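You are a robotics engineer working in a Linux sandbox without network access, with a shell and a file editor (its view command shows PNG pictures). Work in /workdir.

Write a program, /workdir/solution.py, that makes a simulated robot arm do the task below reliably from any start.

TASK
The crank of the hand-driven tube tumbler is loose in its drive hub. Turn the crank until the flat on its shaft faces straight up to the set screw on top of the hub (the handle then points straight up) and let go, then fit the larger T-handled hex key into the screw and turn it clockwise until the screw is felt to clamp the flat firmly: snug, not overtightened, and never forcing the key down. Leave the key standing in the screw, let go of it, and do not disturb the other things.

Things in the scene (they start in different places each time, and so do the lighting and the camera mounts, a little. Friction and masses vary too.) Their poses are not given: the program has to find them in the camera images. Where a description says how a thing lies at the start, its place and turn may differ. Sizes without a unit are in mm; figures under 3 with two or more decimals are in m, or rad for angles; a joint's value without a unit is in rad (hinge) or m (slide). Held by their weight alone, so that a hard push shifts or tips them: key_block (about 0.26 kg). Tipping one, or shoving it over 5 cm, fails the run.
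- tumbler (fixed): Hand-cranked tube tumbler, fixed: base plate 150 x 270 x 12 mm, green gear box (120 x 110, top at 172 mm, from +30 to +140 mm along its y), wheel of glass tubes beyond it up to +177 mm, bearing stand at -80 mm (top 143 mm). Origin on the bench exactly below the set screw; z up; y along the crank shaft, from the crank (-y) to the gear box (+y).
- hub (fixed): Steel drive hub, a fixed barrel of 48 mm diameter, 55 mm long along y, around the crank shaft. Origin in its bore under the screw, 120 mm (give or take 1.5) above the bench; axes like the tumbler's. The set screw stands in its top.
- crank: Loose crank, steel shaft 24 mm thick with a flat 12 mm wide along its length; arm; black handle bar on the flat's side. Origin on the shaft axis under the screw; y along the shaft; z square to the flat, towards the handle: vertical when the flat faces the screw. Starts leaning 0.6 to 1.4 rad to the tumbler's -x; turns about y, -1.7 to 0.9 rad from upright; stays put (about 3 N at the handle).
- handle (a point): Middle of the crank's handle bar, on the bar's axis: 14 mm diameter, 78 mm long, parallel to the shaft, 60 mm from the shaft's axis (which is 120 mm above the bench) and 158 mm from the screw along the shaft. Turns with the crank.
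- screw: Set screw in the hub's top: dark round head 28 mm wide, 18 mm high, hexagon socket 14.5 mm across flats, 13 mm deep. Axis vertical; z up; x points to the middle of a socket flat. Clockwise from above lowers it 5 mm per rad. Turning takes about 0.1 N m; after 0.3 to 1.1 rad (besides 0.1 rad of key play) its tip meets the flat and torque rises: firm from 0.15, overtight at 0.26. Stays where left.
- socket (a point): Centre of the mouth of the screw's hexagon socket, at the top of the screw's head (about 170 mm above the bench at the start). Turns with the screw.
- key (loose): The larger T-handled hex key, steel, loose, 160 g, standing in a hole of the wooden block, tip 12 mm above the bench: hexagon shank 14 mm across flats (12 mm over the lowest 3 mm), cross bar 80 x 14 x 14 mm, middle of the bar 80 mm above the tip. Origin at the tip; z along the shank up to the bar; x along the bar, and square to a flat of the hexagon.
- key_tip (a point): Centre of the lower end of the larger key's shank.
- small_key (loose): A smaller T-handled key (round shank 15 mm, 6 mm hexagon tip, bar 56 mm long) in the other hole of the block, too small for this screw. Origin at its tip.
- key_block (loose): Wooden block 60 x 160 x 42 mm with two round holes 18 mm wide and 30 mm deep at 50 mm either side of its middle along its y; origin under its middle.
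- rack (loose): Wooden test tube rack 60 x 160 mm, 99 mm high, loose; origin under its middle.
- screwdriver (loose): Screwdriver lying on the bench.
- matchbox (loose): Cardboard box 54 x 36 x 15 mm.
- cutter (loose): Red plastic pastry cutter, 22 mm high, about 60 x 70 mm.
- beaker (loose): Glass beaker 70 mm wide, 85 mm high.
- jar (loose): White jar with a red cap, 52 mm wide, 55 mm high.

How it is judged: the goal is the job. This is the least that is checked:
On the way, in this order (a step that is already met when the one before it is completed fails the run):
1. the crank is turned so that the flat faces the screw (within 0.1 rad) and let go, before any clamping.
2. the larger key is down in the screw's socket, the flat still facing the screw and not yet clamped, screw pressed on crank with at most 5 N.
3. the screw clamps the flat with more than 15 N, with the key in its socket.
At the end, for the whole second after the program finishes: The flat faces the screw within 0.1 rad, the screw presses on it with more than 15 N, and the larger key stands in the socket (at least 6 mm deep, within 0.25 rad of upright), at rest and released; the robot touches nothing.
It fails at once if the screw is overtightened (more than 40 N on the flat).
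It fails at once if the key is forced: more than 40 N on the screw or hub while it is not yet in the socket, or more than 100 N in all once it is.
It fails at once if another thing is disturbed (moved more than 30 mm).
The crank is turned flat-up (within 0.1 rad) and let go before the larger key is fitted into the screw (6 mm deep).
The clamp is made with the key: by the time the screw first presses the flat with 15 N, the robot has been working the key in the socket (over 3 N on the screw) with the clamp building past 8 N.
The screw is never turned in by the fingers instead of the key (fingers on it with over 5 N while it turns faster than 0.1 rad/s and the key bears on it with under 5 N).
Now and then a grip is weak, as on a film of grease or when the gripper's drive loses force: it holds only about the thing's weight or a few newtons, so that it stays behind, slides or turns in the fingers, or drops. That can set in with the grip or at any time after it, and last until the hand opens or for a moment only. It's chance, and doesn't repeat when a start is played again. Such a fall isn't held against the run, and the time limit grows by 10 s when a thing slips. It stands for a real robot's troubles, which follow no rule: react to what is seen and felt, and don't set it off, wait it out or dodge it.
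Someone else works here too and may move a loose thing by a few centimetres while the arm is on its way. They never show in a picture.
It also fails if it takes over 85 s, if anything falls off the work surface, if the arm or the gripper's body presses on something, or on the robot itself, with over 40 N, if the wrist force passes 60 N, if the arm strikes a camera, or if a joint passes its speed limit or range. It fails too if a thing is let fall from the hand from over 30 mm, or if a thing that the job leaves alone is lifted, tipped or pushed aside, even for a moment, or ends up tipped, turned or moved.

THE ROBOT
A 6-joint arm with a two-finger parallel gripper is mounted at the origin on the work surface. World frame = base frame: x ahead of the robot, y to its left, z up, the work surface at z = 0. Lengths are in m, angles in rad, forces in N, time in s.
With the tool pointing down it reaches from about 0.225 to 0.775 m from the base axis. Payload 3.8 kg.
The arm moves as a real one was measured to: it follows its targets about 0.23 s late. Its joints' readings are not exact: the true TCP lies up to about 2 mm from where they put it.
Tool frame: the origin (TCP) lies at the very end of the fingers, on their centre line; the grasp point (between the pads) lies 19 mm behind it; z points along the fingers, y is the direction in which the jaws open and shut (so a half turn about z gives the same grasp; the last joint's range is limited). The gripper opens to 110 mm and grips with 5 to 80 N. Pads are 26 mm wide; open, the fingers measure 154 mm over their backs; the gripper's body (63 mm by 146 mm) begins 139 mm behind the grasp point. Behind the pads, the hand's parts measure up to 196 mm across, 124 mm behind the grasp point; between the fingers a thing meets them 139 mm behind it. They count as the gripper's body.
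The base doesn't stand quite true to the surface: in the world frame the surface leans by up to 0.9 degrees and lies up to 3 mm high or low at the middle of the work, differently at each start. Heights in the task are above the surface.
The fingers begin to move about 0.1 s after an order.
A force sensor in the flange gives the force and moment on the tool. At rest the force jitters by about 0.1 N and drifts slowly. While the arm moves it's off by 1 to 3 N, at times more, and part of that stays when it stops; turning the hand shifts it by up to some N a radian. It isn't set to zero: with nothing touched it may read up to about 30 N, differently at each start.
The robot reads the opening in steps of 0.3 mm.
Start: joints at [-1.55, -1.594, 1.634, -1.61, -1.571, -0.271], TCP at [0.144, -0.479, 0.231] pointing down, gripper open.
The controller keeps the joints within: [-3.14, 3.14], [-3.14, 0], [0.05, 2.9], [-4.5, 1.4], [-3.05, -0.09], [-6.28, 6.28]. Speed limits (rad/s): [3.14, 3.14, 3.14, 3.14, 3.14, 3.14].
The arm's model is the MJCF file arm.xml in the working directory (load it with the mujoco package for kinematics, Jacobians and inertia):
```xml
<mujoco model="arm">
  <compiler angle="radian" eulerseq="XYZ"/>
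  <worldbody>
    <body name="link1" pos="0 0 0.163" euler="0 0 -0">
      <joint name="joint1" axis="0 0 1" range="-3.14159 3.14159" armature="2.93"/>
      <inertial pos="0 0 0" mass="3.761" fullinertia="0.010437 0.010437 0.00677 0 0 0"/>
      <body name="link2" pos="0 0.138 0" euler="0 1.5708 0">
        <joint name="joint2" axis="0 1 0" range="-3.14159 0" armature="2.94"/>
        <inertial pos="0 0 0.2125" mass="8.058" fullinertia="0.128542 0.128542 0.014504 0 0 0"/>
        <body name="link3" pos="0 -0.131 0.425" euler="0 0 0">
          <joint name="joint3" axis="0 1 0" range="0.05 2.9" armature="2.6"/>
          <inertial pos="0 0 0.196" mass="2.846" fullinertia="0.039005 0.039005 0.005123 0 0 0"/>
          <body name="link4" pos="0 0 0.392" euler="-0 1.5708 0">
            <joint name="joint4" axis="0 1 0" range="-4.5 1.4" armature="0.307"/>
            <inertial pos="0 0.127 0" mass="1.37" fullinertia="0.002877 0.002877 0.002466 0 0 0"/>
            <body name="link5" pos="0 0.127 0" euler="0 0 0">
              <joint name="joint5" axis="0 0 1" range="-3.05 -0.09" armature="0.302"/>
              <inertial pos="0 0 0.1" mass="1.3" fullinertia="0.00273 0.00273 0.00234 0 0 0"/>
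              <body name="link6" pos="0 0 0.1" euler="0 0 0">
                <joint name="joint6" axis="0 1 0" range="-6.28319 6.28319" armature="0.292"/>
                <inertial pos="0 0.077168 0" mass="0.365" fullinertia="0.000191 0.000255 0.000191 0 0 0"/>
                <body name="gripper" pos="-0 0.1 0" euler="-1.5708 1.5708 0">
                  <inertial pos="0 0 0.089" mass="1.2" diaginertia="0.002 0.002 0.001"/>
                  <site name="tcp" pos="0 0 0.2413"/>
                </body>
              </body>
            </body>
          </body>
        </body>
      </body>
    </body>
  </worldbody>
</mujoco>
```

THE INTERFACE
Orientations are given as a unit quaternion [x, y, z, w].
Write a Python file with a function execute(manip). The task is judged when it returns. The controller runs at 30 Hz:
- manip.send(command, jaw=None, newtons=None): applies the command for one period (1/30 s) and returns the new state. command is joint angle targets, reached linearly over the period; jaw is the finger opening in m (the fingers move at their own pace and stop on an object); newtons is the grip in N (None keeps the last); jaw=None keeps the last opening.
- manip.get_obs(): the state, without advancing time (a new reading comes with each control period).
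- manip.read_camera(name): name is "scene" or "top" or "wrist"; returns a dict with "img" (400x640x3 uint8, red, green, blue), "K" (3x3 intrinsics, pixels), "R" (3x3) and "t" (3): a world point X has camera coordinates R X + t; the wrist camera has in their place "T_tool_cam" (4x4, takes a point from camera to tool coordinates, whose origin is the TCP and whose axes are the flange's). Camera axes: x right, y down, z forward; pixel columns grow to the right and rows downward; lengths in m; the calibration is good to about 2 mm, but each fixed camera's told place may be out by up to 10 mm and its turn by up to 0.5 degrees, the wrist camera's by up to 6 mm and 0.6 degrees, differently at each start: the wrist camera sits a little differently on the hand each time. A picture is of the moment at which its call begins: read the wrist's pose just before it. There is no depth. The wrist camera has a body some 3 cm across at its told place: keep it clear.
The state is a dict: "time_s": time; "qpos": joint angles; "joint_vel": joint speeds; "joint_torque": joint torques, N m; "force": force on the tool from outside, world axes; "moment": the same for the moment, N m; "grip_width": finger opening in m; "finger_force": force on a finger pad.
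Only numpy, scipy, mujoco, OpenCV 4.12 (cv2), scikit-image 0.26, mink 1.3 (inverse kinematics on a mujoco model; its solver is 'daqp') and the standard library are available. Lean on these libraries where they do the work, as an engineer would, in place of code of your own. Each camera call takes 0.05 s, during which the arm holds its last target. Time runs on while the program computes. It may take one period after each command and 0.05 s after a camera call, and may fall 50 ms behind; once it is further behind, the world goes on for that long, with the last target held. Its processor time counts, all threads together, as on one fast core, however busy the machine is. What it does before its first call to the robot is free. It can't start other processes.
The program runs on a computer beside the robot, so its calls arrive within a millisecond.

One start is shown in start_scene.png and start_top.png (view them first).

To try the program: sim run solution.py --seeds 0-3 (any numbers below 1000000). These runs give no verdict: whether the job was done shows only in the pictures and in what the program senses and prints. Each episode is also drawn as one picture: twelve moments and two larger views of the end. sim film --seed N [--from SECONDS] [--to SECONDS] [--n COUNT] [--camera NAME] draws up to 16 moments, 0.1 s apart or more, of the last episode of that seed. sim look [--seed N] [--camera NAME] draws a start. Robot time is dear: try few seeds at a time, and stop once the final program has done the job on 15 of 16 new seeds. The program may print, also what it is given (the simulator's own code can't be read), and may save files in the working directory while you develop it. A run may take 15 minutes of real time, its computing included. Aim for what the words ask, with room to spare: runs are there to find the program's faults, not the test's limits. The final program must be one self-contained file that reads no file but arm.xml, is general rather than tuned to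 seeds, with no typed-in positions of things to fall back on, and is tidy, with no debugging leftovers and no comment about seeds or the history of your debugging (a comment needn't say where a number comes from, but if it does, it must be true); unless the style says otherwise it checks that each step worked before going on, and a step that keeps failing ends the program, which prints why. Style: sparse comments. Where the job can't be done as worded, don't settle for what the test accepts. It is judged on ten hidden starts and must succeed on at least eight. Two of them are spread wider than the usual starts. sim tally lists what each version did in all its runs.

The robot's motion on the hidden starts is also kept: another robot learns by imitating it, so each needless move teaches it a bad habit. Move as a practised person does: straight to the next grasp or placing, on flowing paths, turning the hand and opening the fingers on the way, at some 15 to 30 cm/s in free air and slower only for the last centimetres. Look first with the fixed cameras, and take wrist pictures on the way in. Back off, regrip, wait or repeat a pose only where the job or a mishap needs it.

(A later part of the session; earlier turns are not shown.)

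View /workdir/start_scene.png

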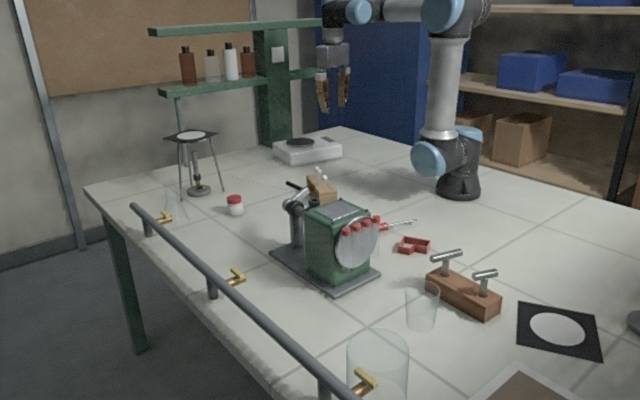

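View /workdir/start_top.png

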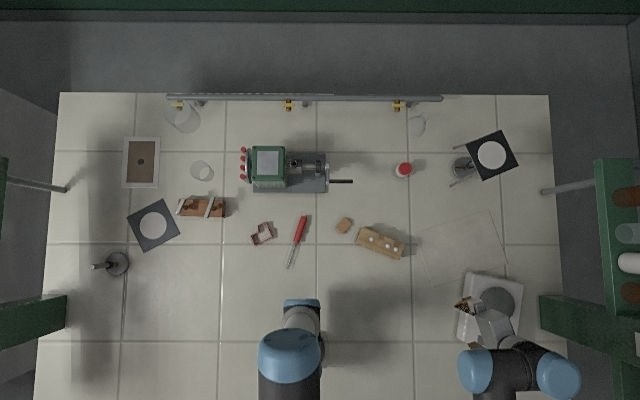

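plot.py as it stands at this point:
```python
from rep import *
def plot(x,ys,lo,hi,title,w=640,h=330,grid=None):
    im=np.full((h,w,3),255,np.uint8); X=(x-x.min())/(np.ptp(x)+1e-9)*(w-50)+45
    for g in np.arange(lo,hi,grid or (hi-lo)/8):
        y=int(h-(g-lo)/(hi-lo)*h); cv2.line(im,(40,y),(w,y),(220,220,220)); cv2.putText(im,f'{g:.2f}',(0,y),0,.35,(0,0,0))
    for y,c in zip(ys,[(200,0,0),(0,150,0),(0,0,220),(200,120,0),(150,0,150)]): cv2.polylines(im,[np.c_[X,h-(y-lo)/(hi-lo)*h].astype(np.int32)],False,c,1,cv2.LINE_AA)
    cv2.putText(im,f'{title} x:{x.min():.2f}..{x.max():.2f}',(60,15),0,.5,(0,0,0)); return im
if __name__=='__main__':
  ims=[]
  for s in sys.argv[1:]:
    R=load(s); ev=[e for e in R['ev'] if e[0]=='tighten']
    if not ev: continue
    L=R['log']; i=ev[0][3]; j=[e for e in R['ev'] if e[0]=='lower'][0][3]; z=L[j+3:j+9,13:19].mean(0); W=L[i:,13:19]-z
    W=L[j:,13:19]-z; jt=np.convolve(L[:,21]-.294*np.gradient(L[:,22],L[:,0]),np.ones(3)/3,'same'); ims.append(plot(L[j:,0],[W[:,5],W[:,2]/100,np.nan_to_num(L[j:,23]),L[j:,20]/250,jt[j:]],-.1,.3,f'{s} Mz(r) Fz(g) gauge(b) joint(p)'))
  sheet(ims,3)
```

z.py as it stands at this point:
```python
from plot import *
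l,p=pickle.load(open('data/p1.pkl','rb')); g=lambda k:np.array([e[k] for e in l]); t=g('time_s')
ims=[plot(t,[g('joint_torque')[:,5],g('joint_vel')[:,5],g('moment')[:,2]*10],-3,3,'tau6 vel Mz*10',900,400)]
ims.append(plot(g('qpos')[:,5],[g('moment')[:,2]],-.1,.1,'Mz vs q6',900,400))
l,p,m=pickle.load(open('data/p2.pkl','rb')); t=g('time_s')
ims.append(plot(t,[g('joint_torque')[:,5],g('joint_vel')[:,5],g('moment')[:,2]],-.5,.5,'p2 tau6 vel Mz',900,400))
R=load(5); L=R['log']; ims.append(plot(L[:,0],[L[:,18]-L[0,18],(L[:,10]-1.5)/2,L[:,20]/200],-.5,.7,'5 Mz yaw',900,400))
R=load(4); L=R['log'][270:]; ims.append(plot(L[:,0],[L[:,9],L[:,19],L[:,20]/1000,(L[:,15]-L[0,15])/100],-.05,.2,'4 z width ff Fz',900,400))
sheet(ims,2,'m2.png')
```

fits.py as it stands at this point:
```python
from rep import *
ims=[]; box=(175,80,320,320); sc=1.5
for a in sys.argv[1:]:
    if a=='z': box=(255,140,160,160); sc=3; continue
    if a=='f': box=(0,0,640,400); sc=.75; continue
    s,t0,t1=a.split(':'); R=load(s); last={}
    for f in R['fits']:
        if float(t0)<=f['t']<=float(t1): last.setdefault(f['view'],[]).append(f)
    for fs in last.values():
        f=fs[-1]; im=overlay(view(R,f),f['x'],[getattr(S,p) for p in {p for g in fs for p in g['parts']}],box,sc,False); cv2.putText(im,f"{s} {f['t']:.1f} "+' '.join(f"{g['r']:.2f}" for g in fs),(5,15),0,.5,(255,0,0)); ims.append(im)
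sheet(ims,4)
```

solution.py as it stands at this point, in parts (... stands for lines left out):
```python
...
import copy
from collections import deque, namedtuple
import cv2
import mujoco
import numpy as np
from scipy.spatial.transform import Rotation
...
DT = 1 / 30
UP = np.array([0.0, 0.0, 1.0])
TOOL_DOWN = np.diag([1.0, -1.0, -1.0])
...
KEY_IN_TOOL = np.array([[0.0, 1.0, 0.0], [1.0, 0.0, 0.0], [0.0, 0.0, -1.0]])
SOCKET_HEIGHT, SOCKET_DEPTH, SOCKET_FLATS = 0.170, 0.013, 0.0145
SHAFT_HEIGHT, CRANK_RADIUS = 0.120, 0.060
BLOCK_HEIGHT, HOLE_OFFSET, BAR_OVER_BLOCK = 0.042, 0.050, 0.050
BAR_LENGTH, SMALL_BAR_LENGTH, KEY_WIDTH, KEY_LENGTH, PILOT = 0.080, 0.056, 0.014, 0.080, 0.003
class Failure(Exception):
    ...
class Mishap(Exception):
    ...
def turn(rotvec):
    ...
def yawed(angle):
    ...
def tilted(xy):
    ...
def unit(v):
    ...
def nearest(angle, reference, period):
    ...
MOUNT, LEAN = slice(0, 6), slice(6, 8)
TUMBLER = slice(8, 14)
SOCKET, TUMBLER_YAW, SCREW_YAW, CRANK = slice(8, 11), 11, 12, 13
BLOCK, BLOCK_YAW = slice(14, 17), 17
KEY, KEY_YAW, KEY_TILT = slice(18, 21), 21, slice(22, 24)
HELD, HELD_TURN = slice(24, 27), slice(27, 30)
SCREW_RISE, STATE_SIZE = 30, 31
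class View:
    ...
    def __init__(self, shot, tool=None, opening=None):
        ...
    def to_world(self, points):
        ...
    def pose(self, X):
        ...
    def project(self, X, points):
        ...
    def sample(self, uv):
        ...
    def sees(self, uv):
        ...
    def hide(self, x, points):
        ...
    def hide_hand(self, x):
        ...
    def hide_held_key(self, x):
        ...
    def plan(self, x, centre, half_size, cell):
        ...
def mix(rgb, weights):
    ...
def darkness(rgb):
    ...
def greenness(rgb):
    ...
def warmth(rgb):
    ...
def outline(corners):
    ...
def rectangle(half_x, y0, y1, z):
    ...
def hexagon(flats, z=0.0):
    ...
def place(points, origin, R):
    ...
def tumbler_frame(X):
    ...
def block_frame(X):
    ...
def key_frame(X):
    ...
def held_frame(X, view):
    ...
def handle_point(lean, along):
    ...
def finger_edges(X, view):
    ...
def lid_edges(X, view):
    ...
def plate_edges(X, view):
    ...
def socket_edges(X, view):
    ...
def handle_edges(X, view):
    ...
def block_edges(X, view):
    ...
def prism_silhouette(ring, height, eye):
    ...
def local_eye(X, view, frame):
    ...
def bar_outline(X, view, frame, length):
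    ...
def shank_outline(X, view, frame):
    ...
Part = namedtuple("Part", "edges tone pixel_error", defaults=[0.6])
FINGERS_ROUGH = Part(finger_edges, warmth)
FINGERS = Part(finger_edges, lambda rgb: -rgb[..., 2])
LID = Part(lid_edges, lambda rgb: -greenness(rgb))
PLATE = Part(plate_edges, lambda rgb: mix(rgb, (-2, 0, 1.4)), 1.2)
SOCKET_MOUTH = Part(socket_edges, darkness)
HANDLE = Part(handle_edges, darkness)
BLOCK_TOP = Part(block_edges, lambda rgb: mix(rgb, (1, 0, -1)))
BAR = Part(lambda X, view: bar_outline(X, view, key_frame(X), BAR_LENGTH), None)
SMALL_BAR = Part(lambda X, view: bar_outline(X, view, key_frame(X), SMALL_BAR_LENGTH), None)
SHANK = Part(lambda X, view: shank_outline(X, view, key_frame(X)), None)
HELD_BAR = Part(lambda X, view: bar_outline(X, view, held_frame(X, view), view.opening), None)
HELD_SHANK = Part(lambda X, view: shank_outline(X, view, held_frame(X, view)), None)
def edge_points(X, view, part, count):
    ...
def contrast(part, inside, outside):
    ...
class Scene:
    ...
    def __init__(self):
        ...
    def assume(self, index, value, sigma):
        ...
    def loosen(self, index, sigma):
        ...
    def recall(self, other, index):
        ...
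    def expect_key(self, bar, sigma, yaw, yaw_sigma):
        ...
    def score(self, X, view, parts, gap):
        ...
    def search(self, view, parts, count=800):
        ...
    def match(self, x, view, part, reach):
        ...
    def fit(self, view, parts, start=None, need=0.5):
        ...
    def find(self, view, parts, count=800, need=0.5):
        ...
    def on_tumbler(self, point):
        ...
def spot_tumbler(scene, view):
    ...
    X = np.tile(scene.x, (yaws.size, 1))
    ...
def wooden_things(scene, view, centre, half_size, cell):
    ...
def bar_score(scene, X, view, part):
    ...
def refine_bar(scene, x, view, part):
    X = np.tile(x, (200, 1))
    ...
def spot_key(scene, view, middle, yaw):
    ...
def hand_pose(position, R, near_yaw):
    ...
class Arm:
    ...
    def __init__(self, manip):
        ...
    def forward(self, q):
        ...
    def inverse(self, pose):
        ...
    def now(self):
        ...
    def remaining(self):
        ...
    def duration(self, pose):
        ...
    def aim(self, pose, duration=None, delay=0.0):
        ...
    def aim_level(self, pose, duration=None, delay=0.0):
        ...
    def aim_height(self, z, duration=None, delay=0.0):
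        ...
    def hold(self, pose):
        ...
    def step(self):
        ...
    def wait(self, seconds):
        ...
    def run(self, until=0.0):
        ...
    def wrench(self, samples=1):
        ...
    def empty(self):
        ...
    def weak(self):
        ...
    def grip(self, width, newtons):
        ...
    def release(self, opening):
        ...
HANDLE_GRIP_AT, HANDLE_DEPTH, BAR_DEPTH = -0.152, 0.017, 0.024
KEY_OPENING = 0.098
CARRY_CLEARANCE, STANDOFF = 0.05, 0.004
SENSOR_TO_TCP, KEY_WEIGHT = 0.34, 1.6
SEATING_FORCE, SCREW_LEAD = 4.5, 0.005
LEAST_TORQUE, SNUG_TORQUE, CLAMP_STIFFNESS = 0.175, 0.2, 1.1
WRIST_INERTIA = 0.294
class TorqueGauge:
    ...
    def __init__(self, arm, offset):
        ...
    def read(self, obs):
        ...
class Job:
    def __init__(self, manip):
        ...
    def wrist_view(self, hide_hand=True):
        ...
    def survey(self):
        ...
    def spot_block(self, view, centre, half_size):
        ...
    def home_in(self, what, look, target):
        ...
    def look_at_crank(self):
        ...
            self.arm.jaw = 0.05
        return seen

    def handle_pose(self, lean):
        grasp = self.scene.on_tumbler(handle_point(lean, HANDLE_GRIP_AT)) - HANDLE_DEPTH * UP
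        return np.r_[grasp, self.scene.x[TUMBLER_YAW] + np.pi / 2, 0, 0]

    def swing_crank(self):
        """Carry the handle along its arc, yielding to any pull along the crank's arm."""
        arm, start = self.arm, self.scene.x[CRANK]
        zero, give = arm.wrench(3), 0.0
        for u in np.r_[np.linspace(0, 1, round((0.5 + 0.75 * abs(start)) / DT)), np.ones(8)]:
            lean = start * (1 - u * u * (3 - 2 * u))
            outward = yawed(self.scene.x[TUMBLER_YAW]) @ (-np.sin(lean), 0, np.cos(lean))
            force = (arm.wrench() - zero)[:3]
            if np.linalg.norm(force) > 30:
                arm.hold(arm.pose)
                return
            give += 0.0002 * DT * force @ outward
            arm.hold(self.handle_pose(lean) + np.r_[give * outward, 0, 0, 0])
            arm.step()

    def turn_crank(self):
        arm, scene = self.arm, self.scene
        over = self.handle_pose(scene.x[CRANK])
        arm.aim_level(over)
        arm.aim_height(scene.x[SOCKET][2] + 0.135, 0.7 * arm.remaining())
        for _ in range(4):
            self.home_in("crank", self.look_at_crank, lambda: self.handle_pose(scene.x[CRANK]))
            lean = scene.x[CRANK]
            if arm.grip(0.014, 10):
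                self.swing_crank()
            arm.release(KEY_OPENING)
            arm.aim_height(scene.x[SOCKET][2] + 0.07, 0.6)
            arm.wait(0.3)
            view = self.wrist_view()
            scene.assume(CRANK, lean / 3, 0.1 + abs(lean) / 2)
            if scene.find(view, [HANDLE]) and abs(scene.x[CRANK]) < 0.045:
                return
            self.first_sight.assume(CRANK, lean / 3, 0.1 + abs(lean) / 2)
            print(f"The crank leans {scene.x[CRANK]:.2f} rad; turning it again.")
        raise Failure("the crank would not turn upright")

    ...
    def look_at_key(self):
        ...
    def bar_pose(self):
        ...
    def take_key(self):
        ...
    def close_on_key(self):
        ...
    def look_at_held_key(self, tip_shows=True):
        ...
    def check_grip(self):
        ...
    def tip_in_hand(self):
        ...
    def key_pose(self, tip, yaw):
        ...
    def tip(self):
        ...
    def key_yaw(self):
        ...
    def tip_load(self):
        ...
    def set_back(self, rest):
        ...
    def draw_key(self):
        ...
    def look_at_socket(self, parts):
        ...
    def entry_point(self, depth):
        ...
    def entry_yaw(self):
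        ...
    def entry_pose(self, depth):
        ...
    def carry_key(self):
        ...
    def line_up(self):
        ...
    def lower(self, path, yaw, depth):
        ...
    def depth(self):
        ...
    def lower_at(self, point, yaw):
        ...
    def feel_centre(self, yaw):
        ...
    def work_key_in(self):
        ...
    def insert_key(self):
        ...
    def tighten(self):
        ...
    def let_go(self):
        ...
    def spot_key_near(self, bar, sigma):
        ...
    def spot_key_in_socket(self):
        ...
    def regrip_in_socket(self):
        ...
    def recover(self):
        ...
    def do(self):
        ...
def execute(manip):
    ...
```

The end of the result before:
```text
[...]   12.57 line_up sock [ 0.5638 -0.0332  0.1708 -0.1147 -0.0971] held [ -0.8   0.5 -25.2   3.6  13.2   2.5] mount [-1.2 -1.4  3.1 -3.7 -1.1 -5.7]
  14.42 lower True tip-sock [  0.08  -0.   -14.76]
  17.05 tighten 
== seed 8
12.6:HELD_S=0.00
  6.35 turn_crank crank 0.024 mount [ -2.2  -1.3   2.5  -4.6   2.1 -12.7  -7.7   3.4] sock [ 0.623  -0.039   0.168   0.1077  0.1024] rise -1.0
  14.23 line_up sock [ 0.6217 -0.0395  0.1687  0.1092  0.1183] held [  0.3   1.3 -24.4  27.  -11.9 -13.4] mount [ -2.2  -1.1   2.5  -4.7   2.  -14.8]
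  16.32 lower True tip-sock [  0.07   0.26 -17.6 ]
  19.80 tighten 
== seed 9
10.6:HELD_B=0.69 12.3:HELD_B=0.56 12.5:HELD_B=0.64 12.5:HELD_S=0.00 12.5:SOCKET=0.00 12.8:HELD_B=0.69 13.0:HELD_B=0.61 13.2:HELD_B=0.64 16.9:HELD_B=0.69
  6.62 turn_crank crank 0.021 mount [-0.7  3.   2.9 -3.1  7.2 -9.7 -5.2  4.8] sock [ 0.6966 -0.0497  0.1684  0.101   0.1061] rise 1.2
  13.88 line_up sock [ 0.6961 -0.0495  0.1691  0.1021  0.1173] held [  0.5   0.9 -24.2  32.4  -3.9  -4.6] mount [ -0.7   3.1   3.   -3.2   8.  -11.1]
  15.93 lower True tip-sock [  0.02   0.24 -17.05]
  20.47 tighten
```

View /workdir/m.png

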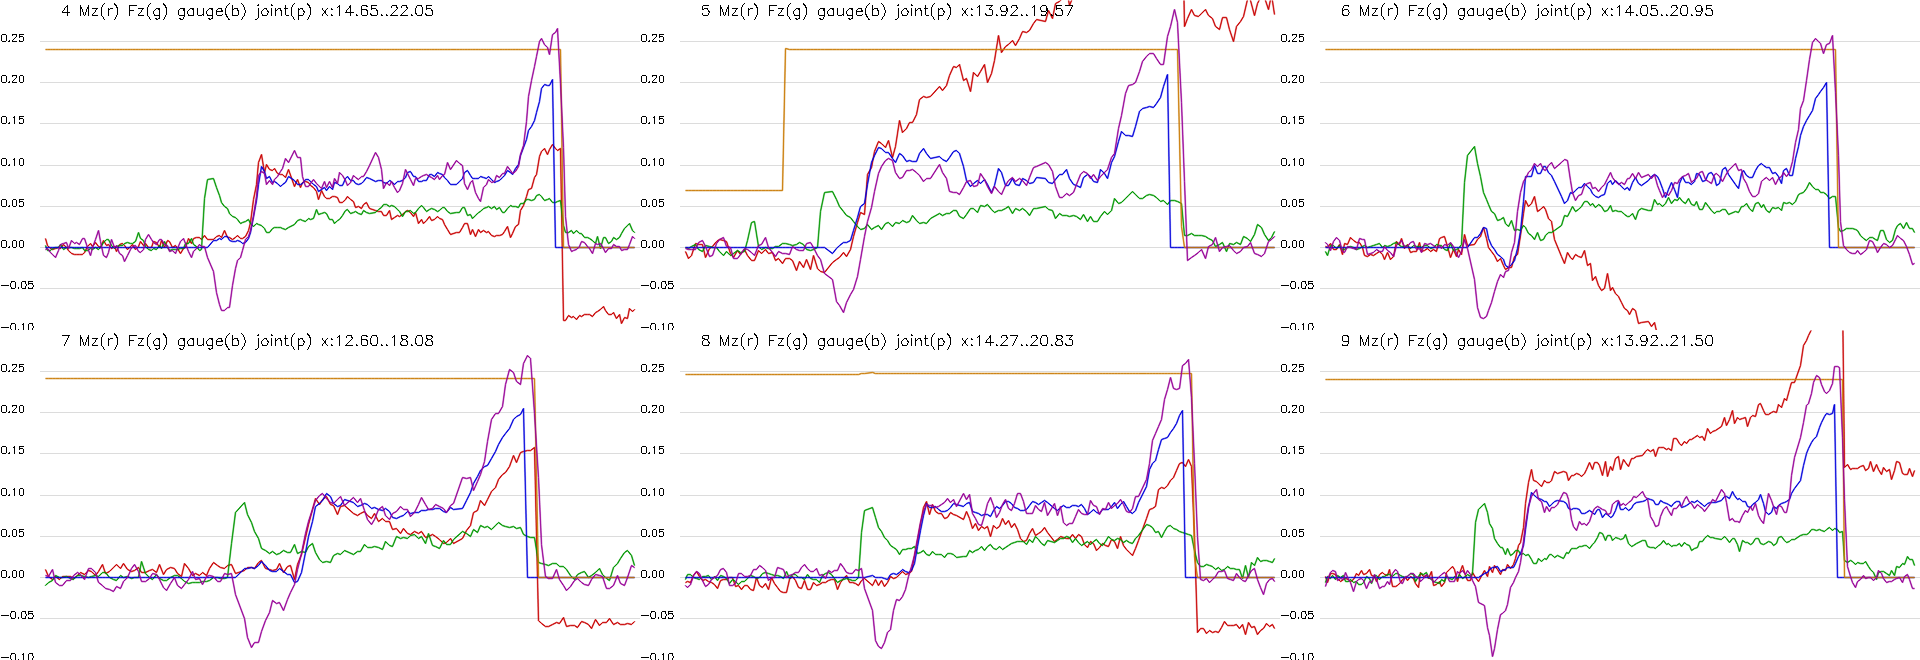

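```bash
cd /workdir; export OMP_NUM_THREADS=1; cat > z.py <<'E'
from plot import *
import warnings; warnings.simplefilter('ignore')
ims=[]; sc=S.Scene()
def res(v,part,x):
    f,w,seen=sc.match(x,v,part,3); p,n=S.edge_points(x[None],v,part,6); e=-((f-p[0])*n[0]).sum(1); e[w<.3]=np.nan; return np.nanmedian(e.reshape(-1,6),1).round(1)
for s in range(4,10):
    R=load(s); L=R['log']; a=np.gradient(L[:,22],L[:,0]); m=(L[:,0]<1.5)&(L[:,0]>.4); print(s,'I',np.linalg.lstsq(np.c_[a[m],L[m,22]],L[m,21],rcond=None)[0])
    i=[e[3] for e in R['ev'] if e[0]=='tighten'][0]; print(a[i:i+9].round(2),L[i:i+9,21].round(3))
    i,j=[e[3] for e in R['ev'] if e[0]=='swing_crank'][:2]; W=L[i-8:j+8,13:16]-L[i-8,13:16]; ims.append(plot(L[i-8:j+8,0],W.T,-25,25,f'{s} F'))
    if s in(4,8,6):
      for f in R['fits']:
        if f['parts']==['BAR'] and 1<f['t']<12: print('  ',round(f['t'],1),R['views'][f['view']][1][0][2].round(3),f['x'][18:22],res(view(R,f),S.BAR,f['x']))
sheet(ims,3,'m2.png')
E
python z.py; python fits.py z 8:7:11.3 9:7:11
```

View /workdir/m2.png

View /workdir/m.png

```text
4 I [ 0.2076 -0.0186]
[0.18 0.61 1.04 1.12 1.07 0.92 0.78 0.63 0.45] [0.007 0.14  0.228 0.238 0.254 0.192 0.151 0.122 0.132]
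   8.6 0.241 [0.3409 0.3434 0.0874 0.5284] [-0.2 -0.1  0.  -0.1  0.  -0.2]
   8.9 0.241 [0.3412 0.3424 0.087  0.5266] [-0.4 -0.3 -0.2 -0.2  0.2 -0.3]
   9.2 0.22 [0.3413 0.3418 0.0858 0.5248] [-0.5 -0.2 -0.1 -0.2 -0.2 -0.7]
   9.6 0.166 [0.3408 0.342  0.0858 0.5275] [-0.  -0.1 -0.   0.  -0.  -0.8]
   9.9 0.106 [0.3405 0.3421 0.0867 0.5286] [ 0.2 -0.   0.2  0.2  0.1 -0.2]
   10.2 0.069 [0.3405 0.3424 0.087  0.5257] [ 0.1 -0.1  0.3  nan  0.3 -0.3]
5 I [ 0.2097 -0.0115]
[0.2  0.62 1.1  1.12 1.01 0.9  0.72 0.62 0.49] [-0.001  0.142  0.23   0.251  0.232  0.206  0.164  0.137  0.133]
6 I [ 0.2108 -0.0187]
[0.17 0.63 1.11 1.15 1.04 0.89 0.75 0.61 0.43] [0.004 0.093 0.248 0.255 0.209 0.191 0.161 0.114 0.093]
   8.2 0.244 [0.4443 0.4258 0.0938 0.3196] [-0.   0.  -0.1  0.2 -0.   0.1]
   8.5 0.243 [0.4443 0.425  0.0937 0.32  ] [-0.3 -0.1 -0.2 -0.2 -0.   0.1]
   8.8 0.222 [0.4441 0.4249 0.0931 0.318 ] [-0.2 -0.2  0.  -0.1 -0.3  0.1]
   9.1 0.169 [0.4442 0.4246 0.0929 0.3172] [ 0.  -0.2 -0.  -0.  -0.1 -0.1]
   9.4 0.11 [0.4452 0.4247 0.0934 0.3179] [ 0.5 -0.6 -0.1  0.1 -0.1 -0.3]
   9.8 0.075 [0.4455 0.425  0.0934 0.3169] [ 0.1 -0.3 -0.1  nan -0.1 -0.3]
7 I [ 0.2058 -0.0136]
[0.16 0.61 1.09 1.18 1.08 0.9  0.74 0.58 0.46] [-0.013  0.083  0.257  0.251  0.238  0.201  0.165  0.131  0.097]
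8 I [ 0.2058 -0.0171]
[0.25 0.67 1.08 1.11 1.01 0.89 0.77 0.65 0.45] [0.005 0.139 0.214 0.234 0.233 0.183 0.169 0.14  0.119]
   8.4 0.239 [0.4535 0.3913 0.0897 2.7806] [ nan -0.  -0.2  0.  -0.  -0. ]
   8.7 0.238 [0.453  0.3906 0.0889 2.7838] [-0.3  0.1  0.  -1.  -0.2 -0.1]
   9.0 0.217 [0.4525 0.3901 0.0868 2.7858] [-0.5  0.   0.1 -0.4 -0.1 -0.1]
   9.4 0.163 [0.4529 0.39   0.0851 2.7877] [-0.5  0.2 -0.1 -0.1 -0.3  0.2]
   9.7 0.103 [0.4533 0.3902 0.0852 2.7846] [-0.1  0.3 -0.1  0.  -0.1  0.2]
   10.0 0.067 [0.4536 0.3904 0.0859 2.7825] [1.  0.4 0.1 0.1 0.1 0.3]
9 I [ 0.2081 -0.0132]
[0.23 0.62 1.08 1.16 1.02 0.92 0.72 0.61 0.51] [-0.004  0.157  0.233  0.238  0.2    0.214  0.178  0.135  0.097]
```

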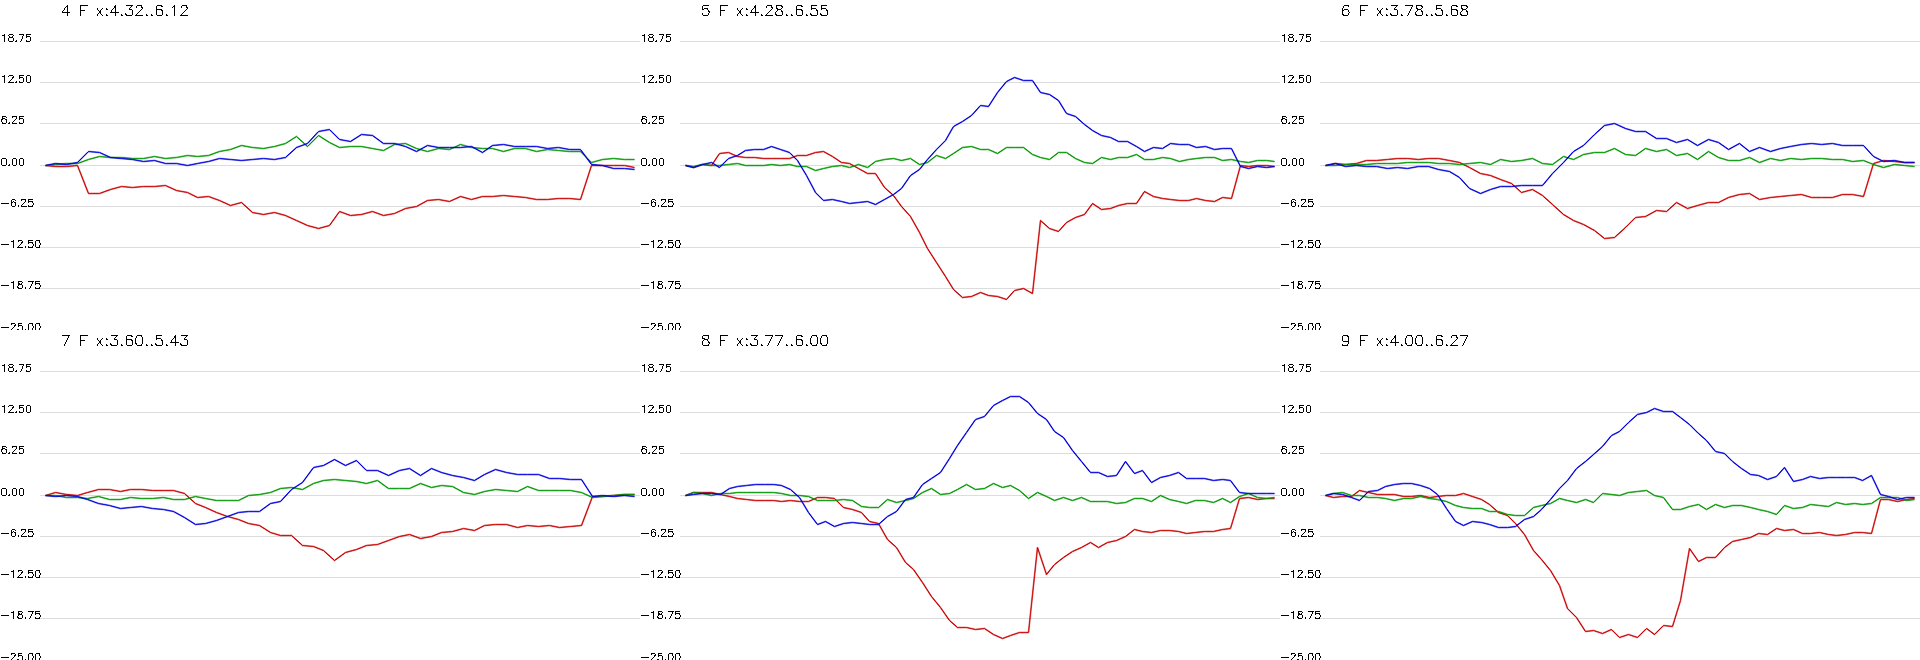

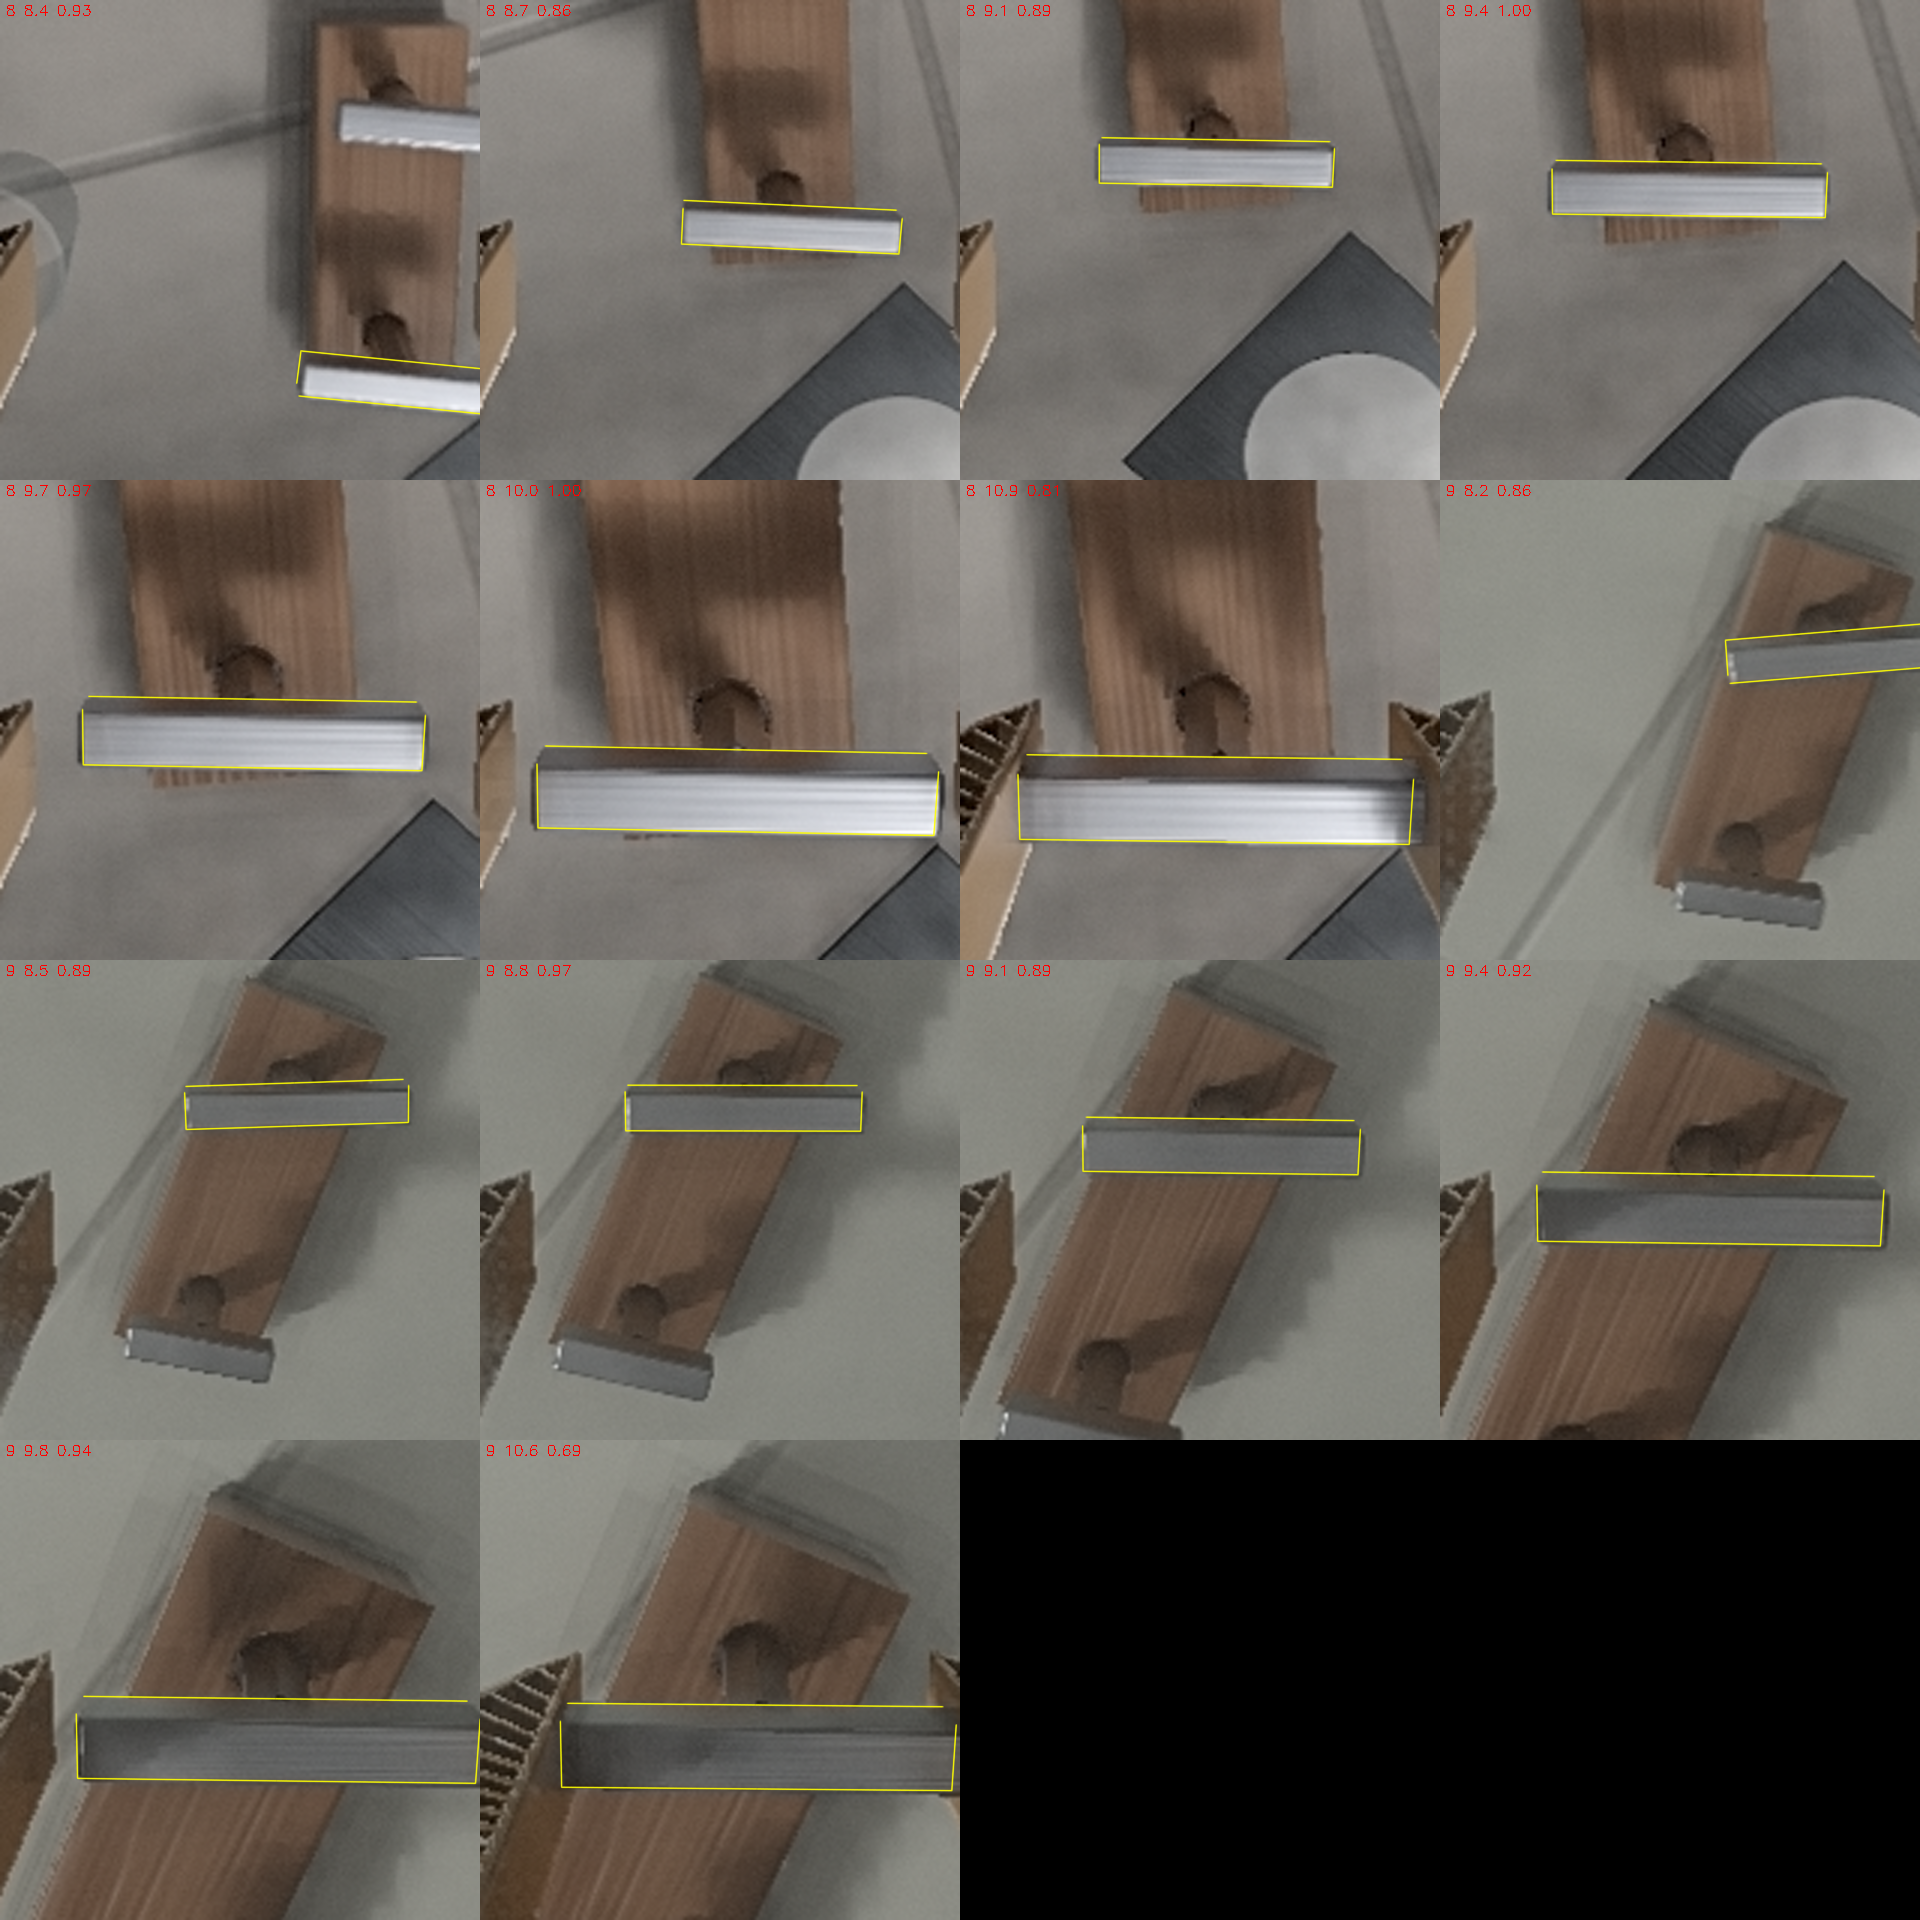

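```bash
cd /workdir; export OMP_NUM_THREADS=1; cat > z.py <<'E'
from plot import *
import warnings; warnings.simplefilter('ignore')
for s in range(10):
    R=load(s); ev={e[0]:e for e in R['ev'] if e[1]=='<'}; x=ev['line_up'][5]; err=(x[10]-ev['lower'][6][2])*1e3-13.3
    F=[f for f in R['fits'] if f['parts']==['BAR'] and 1<f['t']<ev['take_key'][2] and f['r']]
    sc=S.Scene(); sc.x=F[-1]['x'].copy(); sc.P=F[0]['P'].copy(); sc.assume(S.BLOCK,sc.x[S.BLOCK],.004); sc.assume(17,sc.x[17],.05); zs=[]
    for f in F: r=sc.find(view(R,f),[S.BLOCK_TOP]); zs.append((sc.x[16]+.05-F[-1]['x'][20])*1e3)
    G=[f for f in R['fits'] if f['parts'][0]=='SOCKET_MOUTH']; c=S.Scene(); c.x=x.copy(); c.P=G[-1]['P'].copy(); c.assume(S.SOCKET,x[8:11],.003); c.assume(30,0,.002)
    for f in G: c.fit(view(R,f),[S.SOCKET_MOUTH,S.LID])
    print(s,f'err {err:.1f}  block-bar',np.round(zs,1),f'r {r:.2f} sock2 {(c.x[10]-x[10])*1e3:.1f} lid2 {(c.x[10]-c.x[30]-x[10]+x[30])*1e3:.1f} heldz {x[26]*1e3:.1f} mz {(x[2]-F[-1]["x"][2])*1e3:.1f}',R['log'][ev['close_on_key'][3]][19])
E
python z.py
```

```text
0 err 3.5  block-bar [4.1 7.8 4.9 4.5 4.4 4.1 4.2 4.4] r 0.58 sock2 0.1 lid2 1.7 heldz -25.4 mz 0.5 0.076715
1 err 1.0  block-bar [2.1 1.6 1.2 1.  0.9 1.1] r 0.64 sock2 1.0 lid2 1.3 heldz -24.8 mz 0.5 0.076715
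2 err -2.2  block-bar [-0.7  0.5 -0.1 -0.1 -0.1 -0.1] r 0.00 sock2 0.4 lid2 2.6 heldz -23.9 mz 0.0 0.076715
3 err 0.3  block-bar [4.6 4.2 3.7 3.  2.1 1.9] r 0.72 sock2 -0.5 lid2 -0.2 heldz -25.7 mz 1.2 0.076715
4 err 4.5  block-bar [8.1 8.1 9.4 8.2 7.1 6.5] r 0.50 sock2 -0.4 lid2 0.1 heldz -24.9 mz 0.9 0.076715
5 err -3.7  block-bar [-2.9 -2.1 -1.9 -1.5 -1.2 -1. ] r 0.69 sock2 0.2 lid2 2.0 heldz -25.5 mz 0.7 0.076715
6 err 0.1  block-bar [6.7 4.  3.  2.9 2.8 2.8] r 0.69 sock2 -0.2 lid2 2.8 heldz -25.9 mz 0.9 0.076715
7 err 1.5  block-bar [2.7 2.8 2.4 2.1 1.6 1.4] r 0.67 sock2 -0.5 lid2 -0.3 heldz -25.2 mz 0.6 0.076715
8 err 4.3  block-bar [4.2 5.7 5.5 5.5 5.7 5.7] r 0.64 sock2 0.8 lid2 2.3 heldz -24.4 mz 0.2 0.076715
9 err 3.8  block-bar [4.2 4.3 3.7 3.3 2.6 3.5] r 0.53 sock2 2.0 lid2 2.9 heldz -24.2 mz 0.2 0.076715
```

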